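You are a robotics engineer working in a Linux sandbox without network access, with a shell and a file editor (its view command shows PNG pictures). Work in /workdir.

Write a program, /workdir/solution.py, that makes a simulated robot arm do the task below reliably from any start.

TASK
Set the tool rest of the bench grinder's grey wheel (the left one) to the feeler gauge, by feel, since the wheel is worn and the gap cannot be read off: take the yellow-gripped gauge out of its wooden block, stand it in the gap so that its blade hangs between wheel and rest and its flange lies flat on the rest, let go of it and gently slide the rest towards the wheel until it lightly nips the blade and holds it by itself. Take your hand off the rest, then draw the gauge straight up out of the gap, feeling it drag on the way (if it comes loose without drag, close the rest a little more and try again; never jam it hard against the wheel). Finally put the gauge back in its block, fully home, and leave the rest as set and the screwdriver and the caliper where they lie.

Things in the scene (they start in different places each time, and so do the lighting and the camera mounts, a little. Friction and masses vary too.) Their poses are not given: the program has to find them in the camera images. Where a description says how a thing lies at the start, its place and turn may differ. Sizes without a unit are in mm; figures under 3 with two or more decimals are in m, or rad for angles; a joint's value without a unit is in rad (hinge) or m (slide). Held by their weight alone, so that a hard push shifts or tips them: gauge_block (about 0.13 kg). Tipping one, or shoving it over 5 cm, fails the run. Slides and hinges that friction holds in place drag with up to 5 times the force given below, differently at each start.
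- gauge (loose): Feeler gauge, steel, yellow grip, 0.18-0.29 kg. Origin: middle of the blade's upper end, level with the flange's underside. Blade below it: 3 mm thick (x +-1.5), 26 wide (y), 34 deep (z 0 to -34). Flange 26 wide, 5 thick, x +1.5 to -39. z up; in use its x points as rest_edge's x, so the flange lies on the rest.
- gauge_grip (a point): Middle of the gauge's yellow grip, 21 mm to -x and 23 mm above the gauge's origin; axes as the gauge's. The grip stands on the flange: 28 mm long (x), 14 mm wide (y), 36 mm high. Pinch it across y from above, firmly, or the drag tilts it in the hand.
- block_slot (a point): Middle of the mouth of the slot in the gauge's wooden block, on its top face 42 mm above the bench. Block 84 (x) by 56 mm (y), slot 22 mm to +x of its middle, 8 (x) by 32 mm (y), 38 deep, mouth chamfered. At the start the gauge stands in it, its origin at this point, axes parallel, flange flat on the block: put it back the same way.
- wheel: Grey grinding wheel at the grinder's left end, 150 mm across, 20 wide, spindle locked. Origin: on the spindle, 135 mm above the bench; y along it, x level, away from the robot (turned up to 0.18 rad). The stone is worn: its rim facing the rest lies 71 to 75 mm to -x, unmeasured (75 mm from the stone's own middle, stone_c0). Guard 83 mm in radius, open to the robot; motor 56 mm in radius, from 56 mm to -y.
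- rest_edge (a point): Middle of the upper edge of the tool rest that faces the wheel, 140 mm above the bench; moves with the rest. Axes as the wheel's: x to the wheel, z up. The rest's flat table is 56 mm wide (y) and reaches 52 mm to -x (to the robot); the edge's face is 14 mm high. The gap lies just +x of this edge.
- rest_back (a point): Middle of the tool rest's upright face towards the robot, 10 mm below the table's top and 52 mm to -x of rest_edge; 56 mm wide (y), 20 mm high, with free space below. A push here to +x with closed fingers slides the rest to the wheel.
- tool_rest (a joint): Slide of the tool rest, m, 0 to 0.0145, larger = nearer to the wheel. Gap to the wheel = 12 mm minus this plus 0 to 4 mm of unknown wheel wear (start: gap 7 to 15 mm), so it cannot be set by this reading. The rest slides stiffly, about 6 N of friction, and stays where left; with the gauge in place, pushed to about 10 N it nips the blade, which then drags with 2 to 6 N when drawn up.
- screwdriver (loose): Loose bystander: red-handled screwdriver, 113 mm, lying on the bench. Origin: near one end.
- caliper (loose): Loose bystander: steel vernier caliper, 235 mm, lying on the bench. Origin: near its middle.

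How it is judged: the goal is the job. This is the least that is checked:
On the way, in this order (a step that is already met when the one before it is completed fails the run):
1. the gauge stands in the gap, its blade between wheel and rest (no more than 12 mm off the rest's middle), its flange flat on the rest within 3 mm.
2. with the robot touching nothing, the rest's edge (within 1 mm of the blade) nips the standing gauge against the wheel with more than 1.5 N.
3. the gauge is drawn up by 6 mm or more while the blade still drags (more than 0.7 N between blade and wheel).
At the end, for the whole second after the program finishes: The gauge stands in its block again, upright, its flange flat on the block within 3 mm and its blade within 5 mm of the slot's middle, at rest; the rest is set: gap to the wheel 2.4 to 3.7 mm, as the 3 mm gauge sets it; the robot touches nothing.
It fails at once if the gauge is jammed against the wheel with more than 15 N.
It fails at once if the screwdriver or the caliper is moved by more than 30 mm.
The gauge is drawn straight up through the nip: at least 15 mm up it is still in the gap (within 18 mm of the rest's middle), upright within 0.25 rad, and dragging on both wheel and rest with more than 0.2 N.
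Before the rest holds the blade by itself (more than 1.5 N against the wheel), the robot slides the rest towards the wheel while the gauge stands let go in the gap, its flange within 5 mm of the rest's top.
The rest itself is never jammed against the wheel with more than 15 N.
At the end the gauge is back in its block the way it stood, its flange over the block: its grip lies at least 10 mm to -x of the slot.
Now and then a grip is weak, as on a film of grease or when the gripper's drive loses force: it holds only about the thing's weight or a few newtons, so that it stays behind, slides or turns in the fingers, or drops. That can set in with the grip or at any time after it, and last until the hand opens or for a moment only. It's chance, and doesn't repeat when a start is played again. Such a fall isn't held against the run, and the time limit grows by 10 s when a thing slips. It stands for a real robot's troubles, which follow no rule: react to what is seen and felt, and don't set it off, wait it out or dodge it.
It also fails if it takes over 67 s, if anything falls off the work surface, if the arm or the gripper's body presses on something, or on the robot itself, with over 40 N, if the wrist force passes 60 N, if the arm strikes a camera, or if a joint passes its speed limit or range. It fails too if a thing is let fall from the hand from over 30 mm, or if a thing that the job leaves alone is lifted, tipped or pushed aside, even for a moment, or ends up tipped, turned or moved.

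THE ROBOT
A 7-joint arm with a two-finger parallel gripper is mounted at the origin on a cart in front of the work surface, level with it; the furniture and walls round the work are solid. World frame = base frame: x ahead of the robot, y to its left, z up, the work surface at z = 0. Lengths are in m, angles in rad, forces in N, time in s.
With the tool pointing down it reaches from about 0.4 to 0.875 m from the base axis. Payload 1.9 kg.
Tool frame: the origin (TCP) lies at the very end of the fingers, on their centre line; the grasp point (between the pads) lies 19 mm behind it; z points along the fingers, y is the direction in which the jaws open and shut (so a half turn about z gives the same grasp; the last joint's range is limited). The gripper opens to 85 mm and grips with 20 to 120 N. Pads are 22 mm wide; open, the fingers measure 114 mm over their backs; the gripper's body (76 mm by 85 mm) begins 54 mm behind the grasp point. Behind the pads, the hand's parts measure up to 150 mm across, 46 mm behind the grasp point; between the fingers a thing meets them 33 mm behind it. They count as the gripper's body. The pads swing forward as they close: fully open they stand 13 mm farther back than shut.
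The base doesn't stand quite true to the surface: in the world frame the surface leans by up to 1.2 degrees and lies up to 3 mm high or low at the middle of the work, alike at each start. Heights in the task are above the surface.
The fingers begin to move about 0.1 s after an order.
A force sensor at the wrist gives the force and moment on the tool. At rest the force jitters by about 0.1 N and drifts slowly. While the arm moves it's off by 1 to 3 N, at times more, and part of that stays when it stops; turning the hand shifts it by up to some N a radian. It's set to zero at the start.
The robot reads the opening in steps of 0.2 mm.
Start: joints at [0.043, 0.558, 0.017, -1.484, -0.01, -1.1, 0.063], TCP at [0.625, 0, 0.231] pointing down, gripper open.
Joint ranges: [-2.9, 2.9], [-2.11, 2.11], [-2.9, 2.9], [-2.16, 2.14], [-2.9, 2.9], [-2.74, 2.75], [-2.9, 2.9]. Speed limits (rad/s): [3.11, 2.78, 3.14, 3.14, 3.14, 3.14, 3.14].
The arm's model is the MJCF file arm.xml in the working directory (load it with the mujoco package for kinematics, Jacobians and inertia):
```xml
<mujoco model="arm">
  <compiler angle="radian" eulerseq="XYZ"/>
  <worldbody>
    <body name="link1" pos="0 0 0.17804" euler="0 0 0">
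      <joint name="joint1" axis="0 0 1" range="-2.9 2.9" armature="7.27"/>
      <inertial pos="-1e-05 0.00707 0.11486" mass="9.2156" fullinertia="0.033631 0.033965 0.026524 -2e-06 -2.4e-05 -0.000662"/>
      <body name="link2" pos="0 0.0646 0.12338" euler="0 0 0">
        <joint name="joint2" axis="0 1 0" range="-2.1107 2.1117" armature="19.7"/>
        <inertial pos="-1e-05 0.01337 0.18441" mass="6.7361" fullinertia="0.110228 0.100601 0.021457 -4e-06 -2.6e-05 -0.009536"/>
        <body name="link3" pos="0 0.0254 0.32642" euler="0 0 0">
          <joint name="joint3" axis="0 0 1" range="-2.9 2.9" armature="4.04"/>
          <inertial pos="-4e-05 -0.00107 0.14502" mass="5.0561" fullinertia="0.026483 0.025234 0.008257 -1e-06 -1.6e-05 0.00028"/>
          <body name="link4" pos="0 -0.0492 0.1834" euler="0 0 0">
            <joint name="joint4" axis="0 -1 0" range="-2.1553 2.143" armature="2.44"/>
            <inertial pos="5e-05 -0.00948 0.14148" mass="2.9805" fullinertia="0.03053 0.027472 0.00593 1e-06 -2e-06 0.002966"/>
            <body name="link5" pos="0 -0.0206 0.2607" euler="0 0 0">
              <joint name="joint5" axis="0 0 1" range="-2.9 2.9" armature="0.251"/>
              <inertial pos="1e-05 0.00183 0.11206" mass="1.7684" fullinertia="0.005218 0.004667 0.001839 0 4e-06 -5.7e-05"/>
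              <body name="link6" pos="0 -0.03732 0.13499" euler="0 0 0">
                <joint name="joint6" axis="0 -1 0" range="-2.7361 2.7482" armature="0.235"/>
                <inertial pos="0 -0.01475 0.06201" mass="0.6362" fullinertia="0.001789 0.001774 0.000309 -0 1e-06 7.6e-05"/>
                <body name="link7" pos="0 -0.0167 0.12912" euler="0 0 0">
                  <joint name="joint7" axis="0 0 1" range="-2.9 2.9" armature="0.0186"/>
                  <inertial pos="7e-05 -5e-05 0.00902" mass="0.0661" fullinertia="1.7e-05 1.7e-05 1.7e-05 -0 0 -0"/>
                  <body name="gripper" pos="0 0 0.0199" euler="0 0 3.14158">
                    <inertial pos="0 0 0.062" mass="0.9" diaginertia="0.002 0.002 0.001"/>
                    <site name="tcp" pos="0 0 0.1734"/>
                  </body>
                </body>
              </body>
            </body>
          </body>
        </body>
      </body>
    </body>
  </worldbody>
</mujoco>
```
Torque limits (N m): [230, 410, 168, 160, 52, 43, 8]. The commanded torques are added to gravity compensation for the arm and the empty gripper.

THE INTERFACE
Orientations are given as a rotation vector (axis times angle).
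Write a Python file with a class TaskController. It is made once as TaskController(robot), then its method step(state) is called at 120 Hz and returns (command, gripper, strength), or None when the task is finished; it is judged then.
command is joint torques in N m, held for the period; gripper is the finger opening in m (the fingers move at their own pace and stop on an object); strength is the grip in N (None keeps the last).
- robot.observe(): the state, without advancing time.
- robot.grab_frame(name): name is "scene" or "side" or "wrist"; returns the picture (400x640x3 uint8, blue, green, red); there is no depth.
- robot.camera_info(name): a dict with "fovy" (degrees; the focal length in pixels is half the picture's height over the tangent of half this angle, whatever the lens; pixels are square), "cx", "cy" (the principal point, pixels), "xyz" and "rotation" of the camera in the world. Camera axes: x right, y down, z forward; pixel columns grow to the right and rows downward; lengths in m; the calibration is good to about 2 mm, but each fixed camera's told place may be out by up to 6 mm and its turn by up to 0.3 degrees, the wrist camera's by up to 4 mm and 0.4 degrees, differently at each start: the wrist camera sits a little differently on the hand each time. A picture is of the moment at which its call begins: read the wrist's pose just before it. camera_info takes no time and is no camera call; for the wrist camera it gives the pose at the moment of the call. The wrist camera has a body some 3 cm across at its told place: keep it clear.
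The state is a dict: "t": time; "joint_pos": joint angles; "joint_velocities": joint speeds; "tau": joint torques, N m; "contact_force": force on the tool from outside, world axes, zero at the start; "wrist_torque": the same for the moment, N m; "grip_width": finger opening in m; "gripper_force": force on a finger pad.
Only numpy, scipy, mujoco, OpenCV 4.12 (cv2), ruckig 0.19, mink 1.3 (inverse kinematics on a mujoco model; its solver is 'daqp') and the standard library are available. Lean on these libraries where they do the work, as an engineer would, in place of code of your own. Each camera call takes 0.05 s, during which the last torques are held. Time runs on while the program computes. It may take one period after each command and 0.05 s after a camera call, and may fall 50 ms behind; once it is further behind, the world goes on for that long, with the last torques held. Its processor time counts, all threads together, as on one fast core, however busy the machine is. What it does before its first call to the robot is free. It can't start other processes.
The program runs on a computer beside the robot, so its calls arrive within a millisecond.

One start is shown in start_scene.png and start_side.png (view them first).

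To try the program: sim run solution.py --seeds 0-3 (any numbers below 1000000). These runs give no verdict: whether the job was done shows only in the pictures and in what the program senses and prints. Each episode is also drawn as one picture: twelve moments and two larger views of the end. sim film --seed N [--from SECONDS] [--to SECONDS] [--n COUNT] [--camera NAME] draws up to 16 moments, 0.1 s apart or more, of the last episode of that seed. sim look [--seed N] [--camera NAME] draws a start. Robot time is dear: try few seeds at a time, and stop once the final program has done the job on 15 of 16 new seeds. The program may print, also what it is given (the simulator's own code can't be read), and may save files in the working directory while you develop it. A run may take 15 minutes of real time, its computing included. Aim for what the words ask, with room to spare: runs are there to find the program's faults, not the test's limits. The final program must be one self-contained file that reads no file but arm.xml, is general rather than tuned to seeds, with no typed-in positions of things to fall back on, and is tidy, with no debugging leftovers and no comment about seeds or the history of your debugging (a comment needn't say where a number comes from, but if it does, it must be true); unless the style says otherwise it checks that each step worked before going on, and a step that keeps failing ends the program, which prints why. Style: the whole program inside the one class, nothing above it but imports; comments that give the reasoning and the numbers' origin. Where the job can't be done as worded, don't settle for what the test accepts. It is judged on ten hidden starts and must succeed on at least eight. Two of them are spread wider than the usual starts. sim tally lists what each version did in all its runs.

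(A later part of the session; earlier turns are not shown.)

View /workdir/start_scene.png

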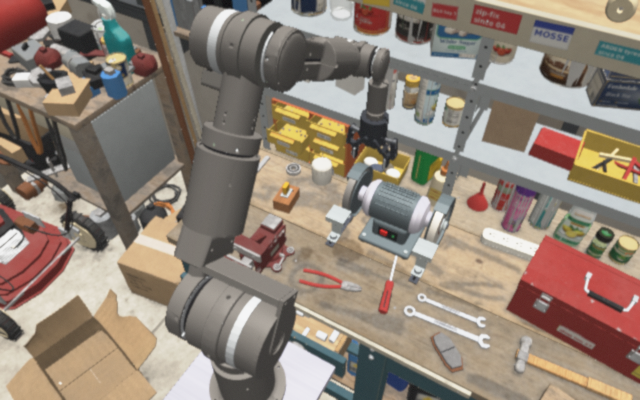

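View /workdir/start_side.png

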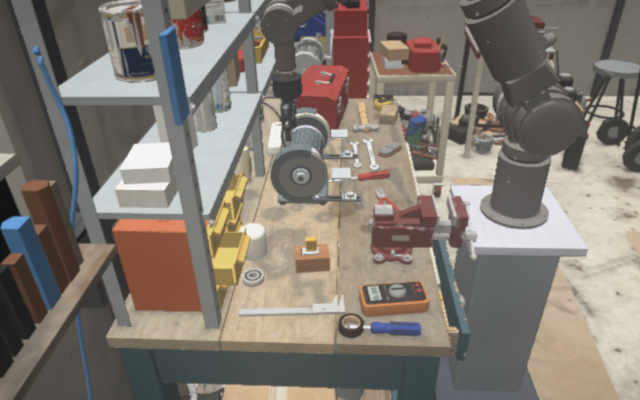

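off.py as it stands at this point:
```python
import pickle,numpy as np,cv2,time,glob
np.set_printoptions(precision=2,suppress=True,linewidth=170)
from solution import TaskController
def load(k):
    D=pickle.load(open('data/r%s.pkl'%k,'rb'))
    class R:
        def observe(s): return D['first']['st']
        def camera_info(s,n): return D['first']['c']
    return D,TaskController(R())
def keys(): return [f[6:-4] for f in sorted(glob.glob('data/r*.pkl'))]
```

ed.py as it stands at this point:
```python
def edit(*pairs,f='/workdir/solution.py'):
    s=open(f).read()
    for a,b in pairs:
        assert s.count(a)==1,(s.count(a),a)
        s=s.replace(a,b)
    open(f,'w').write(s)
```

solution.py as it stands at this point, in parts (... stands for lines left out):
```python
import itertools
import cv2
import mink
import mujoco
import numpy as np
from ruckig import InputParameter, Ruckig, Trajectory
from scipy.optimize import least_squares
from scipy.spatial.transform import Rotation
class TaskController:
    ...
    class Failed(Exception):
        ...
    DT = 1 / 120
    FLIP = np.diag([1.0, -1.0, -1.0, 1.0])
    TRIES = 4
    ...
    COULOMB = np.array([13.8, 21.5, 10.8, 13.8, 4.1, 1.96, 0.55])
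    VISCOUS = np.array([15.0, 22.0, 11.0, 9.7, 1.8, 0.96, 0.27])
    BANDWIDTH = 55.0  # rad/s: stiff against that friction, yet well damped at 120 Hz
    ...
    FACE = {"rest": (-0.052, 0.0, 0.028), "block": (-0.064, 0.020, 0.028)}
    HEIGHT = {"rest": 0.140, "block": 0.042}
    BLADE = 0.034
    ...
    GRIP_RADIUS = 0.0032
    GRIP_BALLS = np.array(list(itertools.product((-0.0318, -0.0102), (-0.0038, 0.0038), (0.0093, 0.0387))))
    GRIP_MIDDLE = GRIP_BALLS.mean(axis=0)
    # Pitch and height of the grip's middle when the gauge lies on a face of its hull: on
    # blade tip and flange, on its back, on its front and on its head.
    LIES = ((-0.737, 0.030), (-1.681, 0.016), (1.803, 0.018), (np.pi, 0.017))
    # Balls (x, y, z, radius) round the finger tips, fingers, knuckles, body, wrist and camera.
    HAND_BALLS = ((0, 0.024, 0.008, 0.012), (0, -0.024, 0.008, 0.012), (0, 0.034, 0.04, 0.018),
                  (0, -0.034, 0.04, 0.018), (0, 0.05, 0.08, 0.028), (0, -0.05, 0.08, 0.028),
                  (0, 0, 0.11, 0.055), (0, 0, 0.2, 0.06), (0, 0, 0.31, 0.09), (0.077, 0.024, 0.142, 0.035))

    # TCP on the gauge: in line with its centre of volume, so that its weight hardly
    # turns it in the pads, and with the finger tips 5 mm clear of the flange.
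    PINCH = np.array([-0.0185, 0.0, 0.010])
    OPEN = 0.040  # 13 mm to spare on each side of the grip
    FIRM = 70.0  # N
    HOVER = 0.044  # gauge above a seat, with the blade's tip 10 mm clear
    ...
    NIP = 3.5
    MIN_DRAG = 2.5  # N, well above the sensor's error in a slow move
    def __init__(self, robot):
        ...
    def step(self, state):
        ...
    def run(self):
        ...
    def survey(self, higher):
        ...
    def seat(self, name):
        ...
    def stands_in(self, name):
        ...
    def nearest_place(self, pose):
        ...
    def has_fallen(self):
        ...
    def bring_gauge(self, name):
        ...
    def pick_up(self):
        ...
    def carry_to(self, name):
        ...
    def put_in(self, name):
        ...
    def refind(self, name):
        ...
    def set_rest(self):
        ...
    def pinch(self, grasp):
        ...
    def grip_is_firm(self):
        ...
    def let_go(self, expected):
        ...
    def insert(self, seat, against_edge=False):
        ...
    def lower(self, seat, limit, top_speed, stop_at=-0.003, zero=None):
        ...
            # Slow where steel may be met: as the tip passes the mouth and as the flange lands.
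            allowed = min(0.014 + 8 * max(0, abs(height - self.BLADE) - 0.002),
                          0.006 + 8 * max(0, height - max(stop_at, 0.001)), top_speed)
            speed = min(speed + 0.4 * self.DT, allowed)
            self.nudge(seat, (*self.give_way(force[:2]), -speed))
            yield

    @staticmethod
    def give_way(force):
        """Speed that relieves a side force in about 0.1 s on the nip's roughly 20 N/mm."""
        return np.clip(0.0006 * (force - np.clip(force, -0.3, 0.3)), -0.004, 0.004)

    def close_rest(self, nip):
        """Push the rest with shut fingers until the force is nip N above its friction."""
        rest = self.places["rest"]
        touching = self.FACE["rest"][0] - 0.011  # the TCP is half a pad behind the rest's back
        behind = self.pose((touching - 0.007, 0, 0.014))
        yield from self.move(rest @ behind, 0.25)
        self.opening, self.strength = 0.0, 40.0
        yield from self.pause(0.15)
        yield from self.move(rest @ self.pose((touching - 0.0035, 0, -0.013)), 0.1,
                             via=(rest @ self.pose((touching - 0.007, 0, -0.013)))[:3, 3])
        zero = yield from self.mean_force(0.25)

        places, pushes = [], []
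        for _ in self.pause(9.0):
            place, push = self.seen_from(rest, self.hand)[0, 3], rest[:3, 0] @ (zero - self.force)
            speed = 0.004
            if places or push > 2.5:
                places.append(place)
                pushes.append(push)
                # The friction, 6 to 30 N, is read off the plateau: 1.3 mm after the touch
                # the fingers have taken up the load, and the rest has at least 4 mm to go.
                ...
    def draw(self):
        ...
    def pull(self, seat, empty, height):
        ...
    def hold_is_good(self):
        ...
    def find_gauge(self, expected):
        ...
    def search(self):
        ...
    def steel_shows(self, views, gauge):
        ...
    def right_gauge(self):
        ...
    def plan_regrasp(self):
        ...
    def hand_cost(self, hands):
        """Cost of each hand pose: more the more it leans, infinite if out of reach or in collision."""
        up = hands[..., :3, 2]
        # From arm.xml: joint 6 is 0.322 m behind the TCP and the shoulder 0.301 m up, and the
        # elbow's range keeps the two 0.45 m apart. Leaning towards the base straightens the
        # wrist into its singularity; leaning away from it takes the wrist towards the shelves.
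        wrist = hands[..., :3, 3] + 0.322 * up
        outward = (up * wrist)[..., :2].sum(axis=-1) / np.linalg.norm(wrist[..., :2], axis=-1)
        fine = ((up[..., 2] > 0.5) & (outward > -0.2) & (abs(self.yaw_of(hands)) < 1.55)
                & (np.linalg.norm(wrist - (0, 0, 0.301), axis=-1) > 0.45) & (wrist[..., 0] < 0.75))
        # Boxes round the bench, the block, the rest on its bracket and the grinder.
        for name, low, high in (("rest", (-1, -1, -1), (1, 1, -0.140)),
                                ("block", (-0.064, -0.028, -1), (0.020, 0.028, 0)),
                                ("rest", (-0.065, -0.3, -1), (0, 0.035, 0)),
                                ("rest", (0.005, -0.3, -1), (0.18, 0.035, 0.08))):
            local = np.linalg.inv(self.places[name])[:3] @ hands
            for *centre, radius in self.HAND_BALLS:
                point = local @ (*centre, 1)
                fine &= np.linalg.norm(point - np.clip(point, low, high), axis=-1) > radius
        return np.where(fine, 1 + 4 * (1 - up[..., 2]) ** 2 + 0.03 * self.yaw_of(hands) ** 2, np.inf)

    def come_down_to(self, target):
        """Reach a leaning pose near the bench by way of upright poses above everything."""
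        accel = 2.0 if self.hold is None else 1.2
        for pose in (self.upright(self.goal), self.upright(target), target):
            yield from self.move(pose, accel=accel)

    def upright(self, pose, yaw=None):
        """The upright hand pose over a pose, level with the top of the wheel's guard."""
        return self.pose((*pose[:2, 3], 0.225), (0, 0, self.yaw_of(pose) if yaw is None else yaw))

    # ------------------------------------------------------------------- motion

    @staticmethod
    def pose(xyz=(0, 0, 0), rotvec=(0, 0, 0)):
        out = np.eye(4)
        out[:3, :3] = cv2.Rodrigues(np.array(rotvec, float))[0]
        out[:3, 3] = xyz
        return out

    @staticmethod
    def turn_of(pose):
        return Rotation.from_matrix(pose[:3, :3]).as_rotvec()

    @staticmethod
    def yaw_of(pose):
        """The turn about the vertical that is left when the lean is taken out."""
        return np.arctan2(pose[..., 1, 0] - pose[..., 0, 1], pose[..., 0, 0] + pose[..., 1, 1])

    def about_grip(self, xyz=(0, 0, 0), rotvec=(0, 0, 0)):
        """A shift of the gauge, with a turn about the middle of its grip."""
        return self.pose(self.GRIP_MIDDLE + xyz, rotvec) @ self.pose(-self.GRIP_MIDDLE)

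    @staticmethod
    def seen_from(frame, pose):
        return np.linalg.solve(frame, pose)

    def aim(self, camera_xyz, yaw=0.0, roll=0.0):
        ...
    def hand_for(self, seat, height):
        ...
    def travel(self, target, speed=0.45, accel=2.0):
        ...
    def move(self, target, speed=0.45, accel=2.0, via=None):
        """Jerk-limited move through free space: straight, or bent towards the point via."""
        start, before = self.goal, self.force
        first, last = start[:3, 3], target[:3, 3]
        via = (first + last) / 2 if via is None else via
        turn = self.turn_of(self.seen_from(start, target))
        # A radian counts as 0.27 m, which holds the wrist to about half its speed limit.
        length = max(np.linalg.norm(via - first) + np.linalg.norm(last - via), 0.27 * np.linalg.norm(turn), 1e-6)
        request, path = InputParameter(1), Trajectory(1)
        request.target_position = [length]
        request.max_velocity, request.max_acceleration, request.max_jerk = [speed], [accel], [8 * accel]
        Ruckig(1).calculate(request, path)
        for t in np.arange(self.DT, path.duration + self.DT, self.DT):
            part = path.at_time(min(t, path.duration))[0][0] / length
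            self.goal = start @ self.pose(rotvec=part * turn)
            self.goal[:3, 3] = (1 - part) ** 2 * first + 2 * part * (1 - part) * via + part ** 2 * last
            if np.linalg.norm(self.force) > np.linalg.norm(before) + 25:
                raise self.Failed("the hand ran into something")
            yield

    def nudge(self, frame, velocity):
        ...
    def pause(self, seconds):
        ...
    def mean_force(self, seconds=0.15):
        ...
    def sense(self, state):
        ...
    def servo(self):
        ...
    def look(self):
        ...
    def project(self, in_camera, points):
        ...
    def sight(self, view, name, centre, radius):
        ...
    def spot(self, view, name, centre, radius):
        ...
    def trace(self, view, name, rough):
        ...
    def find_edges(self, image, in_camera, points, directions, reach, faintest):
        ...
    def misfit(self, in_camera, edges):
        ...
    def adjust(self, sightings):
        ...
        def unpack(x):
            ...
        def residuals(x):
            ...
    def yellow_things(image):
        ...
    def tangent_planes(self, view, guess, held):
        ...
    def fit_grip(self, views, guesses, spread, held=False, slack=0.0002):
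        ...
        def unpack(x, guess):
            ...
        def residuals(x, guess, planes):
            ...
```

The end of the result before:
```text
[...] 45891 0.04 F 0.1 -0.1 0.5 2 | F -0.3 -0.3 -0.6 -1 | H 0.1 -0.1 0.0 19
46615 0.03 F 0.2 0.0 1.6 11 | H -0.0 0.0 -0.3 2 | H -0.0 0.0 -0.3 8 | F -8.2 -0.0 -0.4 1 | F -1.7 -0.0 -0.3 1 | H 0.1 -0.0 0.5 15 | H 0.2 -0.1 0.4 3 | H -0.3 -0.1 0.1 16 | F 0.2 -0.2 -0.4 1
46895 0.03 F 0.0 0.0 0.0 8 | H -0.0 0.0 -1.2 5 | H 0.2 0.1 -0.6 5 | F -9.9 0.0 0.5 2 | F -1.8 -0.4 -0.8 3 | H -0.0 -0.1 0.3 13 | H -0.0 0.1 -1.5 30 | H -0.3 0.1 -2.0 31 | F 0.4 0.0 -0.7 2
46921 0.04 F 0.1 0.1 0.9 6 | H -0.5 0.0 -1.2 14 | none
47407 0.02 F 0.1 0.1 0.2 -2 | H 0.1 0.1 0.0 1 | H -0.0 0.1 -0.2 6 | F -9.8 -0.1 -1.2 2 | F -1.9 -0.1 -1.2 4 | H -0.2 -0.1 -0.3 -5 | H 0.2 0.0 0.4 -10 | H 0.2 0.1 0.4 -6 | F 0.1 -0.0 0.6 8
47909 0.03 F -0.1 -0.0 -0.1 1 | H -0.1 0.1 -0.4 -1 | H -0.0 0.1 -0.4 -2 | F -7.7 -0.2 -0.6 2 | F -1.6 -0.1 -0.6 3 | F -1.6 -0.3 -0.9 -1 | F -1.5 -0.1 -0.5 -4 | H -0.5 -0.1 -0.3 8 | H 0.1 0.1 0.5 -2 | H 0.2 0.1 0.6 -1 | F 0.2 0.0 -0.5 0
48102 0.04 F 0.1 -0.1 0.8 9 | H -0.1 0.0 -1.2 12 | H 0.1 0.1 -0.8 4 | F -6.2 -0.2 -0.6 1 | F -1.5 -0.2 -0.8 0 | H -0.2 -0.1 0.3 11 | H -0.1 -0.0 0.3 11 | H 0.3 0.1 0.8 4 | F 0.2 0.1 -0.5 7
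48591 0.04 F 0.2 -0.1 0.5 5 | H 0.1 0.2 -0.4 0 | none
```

```bash
cd /workdir; cat > pl.py <<'E'
from off import *
import collections
r=np.random.default_rng(1);C=collections.Counter()
for trial in range(60):
    k=r.choice([k for k in keys()]);D,c=load(k);c.places=D['places'];P=c.pose;R,B=c.places['rest'],c.places['block']
    lie=r.choice([1,1,1,2,0]);pitch,h=c.LIES[lie];u=r.uniform(.25,.75)
    pos=u*R[:3,3]+(1-u)*B[:3,3]-(.08,0,0);bench=R@P((0,0,-.14));l=c.seen_from(bench,P(pos))[:3,3];yaw=r.normal(0,.6)
    c.gauge=bench@P((l[0],l[1],h),(0,0,yaw))@P(rotvec=(0,pitch,0))@P(-c.GRIP_MIDDLE)
    T=0;vm=0;em=0;q7=0;chain=[]
    def go(g):
        global T,vm,em,q7
        for _ in g:
            c.servo();T+=c.DT;vm=max(vm,abs(c.v_ref).max());q7=max(q7,abs(c.q_ref[6]))
            em=max(em,abs(c.ik.get_transform_frame_to_world('tcp','site').as_matrix()@c.FLIP-c.goal).max())
    try:
        for hop in range(6):
            t=time.time();g,n=c.plan_regrasp();dt=time.time()-t
            go(c.come_down_to(c.gauge@g@P((0,0,.04))));go(c.move(c.gauge@g));a=np.arccos((c.gauge@g)[2,2])
            if n is None: go(c.come_down_to(B@P((0,0,.062))@g));go(c.move(B@g));chain.append('%.2f>blk %.2f'%(a,np.arccos((B@g)[2,2])));break
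            go(c.come_down_to(n@g));c.gauge=n;chain.append('%.2f>(%.1f) %.2f'%(a,np.arctan2(-n[2,0],n[2,2]),np.arccos((n@g)[2,2])))
        print('CDB'[lie],pos[:2],'%.1f'%yaw,chain,'T %.1f v %.2f err %.3f q7 %.2f cpu %.2f'%(T,vm,em,q7,dt));C['ok']+=1
    except c.Failed as e: print('CDB'[lie],pos[:2],l[:2],'%.1f'%yaw,'FAIL',chain);C['f']+=1
print(C)
E
python pl.py
```

```text
D [0.49 0.04] [-0.1   0.06] 0.2 FAIL []
C [0.48 0.15] [-0.04  0.1 ] 0.3 FAIL []
C [0.49 0.06] [-0.07  0.07] 0.2 FAIL []
D [0.49 0.09] [-0.1   0.09] 0.3 FAIL []
D [0.46 0.12] [-0.05  0.06] -0.3 FAIL []
D [0.49 0.18] -0.2 ['0.19>(-0.7) 0.75', '0.25>blk 0.49'] T 9.8 v 2.48 err 0.012 q7 1.42 cpu 0.17
D [0.46 0.2 ] 0.0 ['0.19>(-0.8) 0.75', '0.38>blk 0.37'] T 10.2 v 2.17 err 0.033 q7 1.52 cpu 0.09
D [0.46 0.11] 0.6 ['0.07>(-0.8) 0.87', '0.38>blk 0.36'] T 9.7 v 2.07 err 0.000 q7 1.51 cpu 0.09
C [0.47 0.14] [-0.05  0.09] -0.1 FAIL []
D [0.47 0.14] [-0.04  0.09] 0.1 FAIL []
D [0.48 0.05] [-0.07  0.06] -0.2 FAIL []
B [0.47 0.05] [-0.05  0.05] 0.4 FAIL []
D [0.47 0.16] 0.1 ['0.06>(-1.7) 0.07', '0.31>(-0.7) 0.63', '0.12>blk 0.62'] T 14.8 v 5.41 err 0.062 q7 1.86 cpu 0.02
B [0.5  0.08] [-0.09  0.05] -0.4 FAIL []
D [0.46 0.11] [-0.06  0.06] -0.1 FAIL []
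D [0.49 0.08] -0.3 ['0.07>(-1.7) 0.08', '0.43>(-0.7) 0.51', '0.24>blk 0.49'] T 13.9 v 3.80 err 0.005 q7 2.56 cpu 0.10
C [0.48 0.16] 0.2 ['0.01>(-0.7) 0.02', '0.37>blk 0.37'] T 9.4 v 4.22 err 0.000 q7 2.28 cpu 0.13
D [0.46 0.13] [-0.06  0.1 ] -0.3 FAIL []
D [0.48 0.05] [-0.11  0.07] 0.5 FAIL []
C [0.47 0.14] [-0.04  0.09] -0.2 FAIL []
D [0.46 0.15] -0.6 ['0.06>(-0.8) 0.87', '0.38>blk 0.37'] T 10.6 v 2.17 err 0.000 q7 1.52 cpu 0.09
C [0.5  0.14] -0.3 ['0.24>blk 0.49'] T 4.8 v 3.62 err 0.048 q7 1.44 cpu 0.10
B [0.46 0.13] [-0.06  0.08] -1.0 FAIL []
D [0.46 0.17] -0.2 ['0.06>(-0.8) 0.87', '0.38>blk 0.37'] T 10.4 v 2.17 err 0.000 q7 1.52 cpu 0.08
D [0.47 0.13] [-0.05  0.08] 0.2 FAIL []
B [0.49 0.05] [-0.1   0.06] -0.9 FAIL []
C [0.48 0.08] 0.5 ['0.12>blk 0.62'] T 4.8 v 1.61 err 0.000 q7 0.17 cpu 0.18
B [0.51 0.16] [-0.01  0.19] -0.7 FAIL []
D [0.47 0.06] [-0.05  0.06] -0.4 FAIL []
D [0.49 0.15] 0.3 ['0.19>(-0.7) 0.75', '0.25>blk 0.49'] T 9.5 v 2.17 err 0.020 q7 0.97 cpu 0.17
D [0.47 0.17] -0.1 ['0.06>(-1.7) 0.07', '0.31>(-0.7) 0.63', '0.12>blk 0.62'] T 14.7 v 5.41 err 0.062 q7 1.86 cpu 0.02
D [0.5  0.13] -1.4 ['0.42>(-0.7) 0.51', '0.24>blk 0.49'] T 9.8 v 2.84 err 0.000 q7 2.56 cpu 0.12
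B [0.49 0.09] [-0.02  0.09] -0.9 FAIL []
B [0.47 0.11] [-0.12  0.12] 0.5 FAIL []
B [0.47 0.06] [-0.04  0.06] 0.7 FAIL []
D [0.47 0.14] [-0.04  0.09] -0.9 FAIL []
D [0.49 0.16] -0.4 ['0.31>(-0.7) 0.63', '0.25>blk 0.49'] T 9.9 v 4.14 err 0.078 q7 1.93 cpu 0.18
D [0.46 0.14] 0.5 ['0.06>(-0.8) 1.00', '0.01>blk 0.74'] T 9.7 v 2.23 err 0.000 q7 0.64 cpu 0.08
D [0.47 0.15] [-0.04  0.09] -0.4 FAIL []
B [0.47 0.1 ] [-0.12  0.11] 0.4 FAIL []
C [0.5  0.09] [-0.09  0.06] -1.5 FAIL []
D [0.49 0.07] [-0.07  0.08] -0.6 FAIL []
D [0.45 0.13] [-0.09  0.13] -0.5 FAIL []
D [0.47 0.15] [-0.05  0.1 ] 0.3 FAIL []
B [0.46 0.13] [-0.06  0.1 ] -0.1 FAIL []
D [0.46 0.12] [-0.06  0.07] -0.6 FAIL []
D [0.51 0.11] -0.7 ['0.31>(-0.7) 0.63', '0.37>blk 0.37'] T 9.4 v 4.55 err 0.098 q7 2.24 cpu 0.06
D [0.5  0.24] -0.0 ['0.19>(-0.7) 0.76', '0.37>blk 0.37'] T 9.4 v 4.22 err 0.000 q7 2.28 cpu 0.13
B [0.49 0.07] [-0.07  0.08] -0.1 FAIL []
D [0.48 0.17] -0.7 ['0.31>(-0.7) 0.64', '0.36>blk 0.37'] T 9.3 v 3.89 err 0.085 q7 2.17 cpu 0.03
D [0.47 0.12] -0.6 ['0.18>(-0.7) 0.75', '0.25>blk 0.49'] T 10.0 v 2.32 err 0.045 q7 1.62 cpu 0.16
D [0.47 0.12] [-0.05  0.07] -0.5 FAIL []
D [0.47 0.21] -0.7 ['0.31>(-0.8) 0.62', '0.38>blk 0.37'] T 10.6 v 3.86 err 0.071 q7 1.99 cpu 0.08
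D [0.47 0.12] [-0.05  0.08] -0.0 FAIL []
B [0.47 0.14] [-0.05  0.08] -0.4 FAIL []
D [0.49 0.06] [-0.1   0.06] 0.4 FAIL []
C [0.46 0.08] [-0.08  0.08] -0.4 FAIL []
B [0.46 0.19] [-0.05  0.16] 0.1 FAIL []
D [0.48 0.21] [-0.03  0.16] -1.0 FAIL []
C [0.5  0.22] -0.7 ['0.36>blk 0.37'] T 4.9 v 4.57 err 0.029 q7 2.21 cpu 0.15
Counter({'f': 39, 'ok': 21})
```

```bash
cd /workdir; python - <<'E'
from ed import edit
s=open('solution.py').read()
def between(a,b): i=s.index(a);return s[i:s.index(b,i)]
edit((between('        # From arm.xml: joint 6','        # Boxes round'),'''        fine = (up[..., 2] > 0.5) & (abs(self.yaw_of(hands)) < 1.55) & self.within_reach(hands)
'''),
('''    def come_down_to(''','''    @staticmethod
    def within_reach(hands):
        """Which hand poses the arm can take with its elbow up; lengths are from arm.xml."""
        up = hands[..., :3, 2]
        joint6 = wrist = hands[..., :3, 3] + 0.322 * up - (0, 0, 0.301)
        # The forearm ends 54 mm along joint 6's axis, which itself depends on the forearm.
        for _ in range(3):
            span = np.linalg.norm(wrist, axis=-1)
            heading = np.arctan2(wrist[..., 1], wrist[..., 0])
            slope = (np.arcsin(wrist[..., 2] / span)
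                     - np.arccos(np.clip((span ** 2 + 0.396 ** 2 - 0.510 ** 2) / (2 * 0.396 * span), -1, 1)))
            forearm = np.stack([np.cos(slope) * np.cos(heading), np.cos(slope) * np.sin(heading), np.sin(slope)], -1)
            axis = np.cross(up, forearm)
            bend = np.linalg.norm(axis, axis=-1) + 1e-9
            wrist = joint6 + 0.054 * axis / bend[..., None]
        unflipped = axis[..., 1] * np.cos(heading) - axis[..., 0] * np.sin(heading) > 0
        # The elbow's range, the wrist's singularity, and no further out than the grinder stands.
        return (span > 0.455) & (bend > 0.2) & unflipped & (joint6[..., 0] < 0.76)

    def come_down_to('''),
('''        for t in np.arange(self.DT, path.duration + self.DT, self.DT):
''','''        t, pace = 0.0, 1.0
        while t < path.duration:
            # The path's clock slows down whenever a joint would run faster than 1.9 rad/s.
            pace = min(1.0, pace * min(1.03, np.sqrt(1.9 / max(abs(self.v_ref).max(), 0.1))))
            t += pace * self.DT
'''),
('(0, 0.05, 0.08, 0.028), (0, -0.05, 0.08, 0.028)','(0, 0.05, 0.08, 0.024), (0, -0.05, 0.08, 0.024)'))
E
python pl.py | grep -v FAIL
```

```text
C [0.48 0.15] 0.3 ['0.50>(-0.7) 0.50', '0.37>blk 0.37'] T 9.6 v 2.34 err 0.000 q7 1.49 cpu 0.05
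D [0.49 0.09] 0.3 ['0.07>(-0.7) 0.88', '0.37>blk 0.36'] T 9.6 v 2.06 err 0.000 q7 1.38 cpu 0.19
D [0.49 0.18] -0.2 ['0.06>(-0.7) 0.88', '0.37>blk 0.36'] T 10.0 v 2.06 err 0.000 q7 1.38 cpu 0.21
D [0.46 0.2 ] 0.0 ['0.07>(-0.8) 0.87', '0.38>blk 0.37'] T 10.3 v 1.99 err 0.000 q7 1.52 cpu 0.10
D [0.46 0.11] 0.6 ['0.06>(-1.7) 0.08', '0.80>blk 0.86'] T 11.4 v 2.13 err 0.000 q7 2.68 cpu 0.09
D [0.47 0.16] 0.1 ['0.06>(-1.7) 0.07', '0.19>(-0.7) 0.75', '0.12>blk 0.62'] T 14.2 v 1.93 err 0.000 q7 1.48 cpu 0.02
D [0.49 0.08] -0.3 ['0.07>(-1.7) 0.06', '0.44>(-0.7) 0.51', '0.36>blk 0.37'] T 15.3 v 2.37 err 0.000 q7 1.88 cpu 0.12
C [0.48 0.16] 0.2 ['0.01>(-0.7) 0.02', '0.37>blk 0.37'] T 9.9 v 2.35 err 0.000 q7 1.98 cpu 0.10
D [0.46 0.15] -0.6 ['0.06>(-0.8) 0.87', '0.38>blk 0.37'] T 10.6 v 1.99 err 0.000 q7 1.52 cpu 0.07
C [0.5  0.14] -0.3 ['0.12>blk 0.62'] T 4.8 v 1.73 err 0.000 q7 1.05 cpu 0.08
D [0.46 0.17] -0.2 ['0.06>(-0.8) 0.87', '0.38>blk 0.37'] T 10.4 v 1.99 err 0.000 q7 1.52 cpu 0.07
C [0.48 0.08] 0.5 ['0.01>blk 0.74'] T 4.9 v 1.69 err 0.000 q7 0.11 cpu 0.20
D [0.49 0.15] 0.3 ['0.07>(-0.7) 0.88', '0.37>blk 0.36'] T 9.7 v 2.06 err 0.000 q7 1.38 cpu 0.19
D [0.47 0.17] -0.1 ['0.06>(-1.7) 0.07', '0.19>(-0.7) 0.75', '0.12>blk 0.62'] T 14.2 v 1.93 err 0.000 q7 1.48 cpu 0.02
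D [0.5  0.13] -1.4 ['0.42>(-0.7) 0.51', '0.36>blk 0.37'] T 10.2 v 2.31 err 0.000 q7 2.56 cpu 0.12
D [0.49 0.16] -0.4 ['0.06>(-0.7) 0.88', '0.37>blk 0.36'] T 10.1 v 2.06 err 0.000 q7 1.38 cpu 0.18
D [0.46 0.14] 0.5 ['0.07>(-0.8) 0.87', '0.38>blk 0.37'] T 9.9 v 1.99 err 0.000 q7 1.52 cpu 0.09
D [0.51 0.11] -0.7 ['0.06>(-0.7) 0.88', '0.37>blk 0.37'] T 9.8 v 2.19 err 0.000 q7 2.09 cpu 0.05
D [0.5  0.24] -0.0 ['0.19>(-0.8) 0.75', '0.38>blk 0.37'] T 9.8 v 2.04 err 0.000 q7 0.95 cpu 0.11
D [0.47 0.12] -0.6 ['0.05>(-0.7) 0.88', '0.37>blk 0.37'] T 10.3 v 2.06 err 0.000 q7 1.45 cpu 0.17
D [0.47 0.21] -0.7 ['0.06>(-0.8) 0.87', '0.38>blk 0.37'] T 10.7 v 1.99 err 0.000 q7 1.52 cpu 0.06
C [0.5  0.22] -0.7 ['0.24>blk 0.50'] T 5.0 v 2.04 err 0.000 q7 1.82 cpu 0.09
Counter({'f': 38, 'ok': 22})
```

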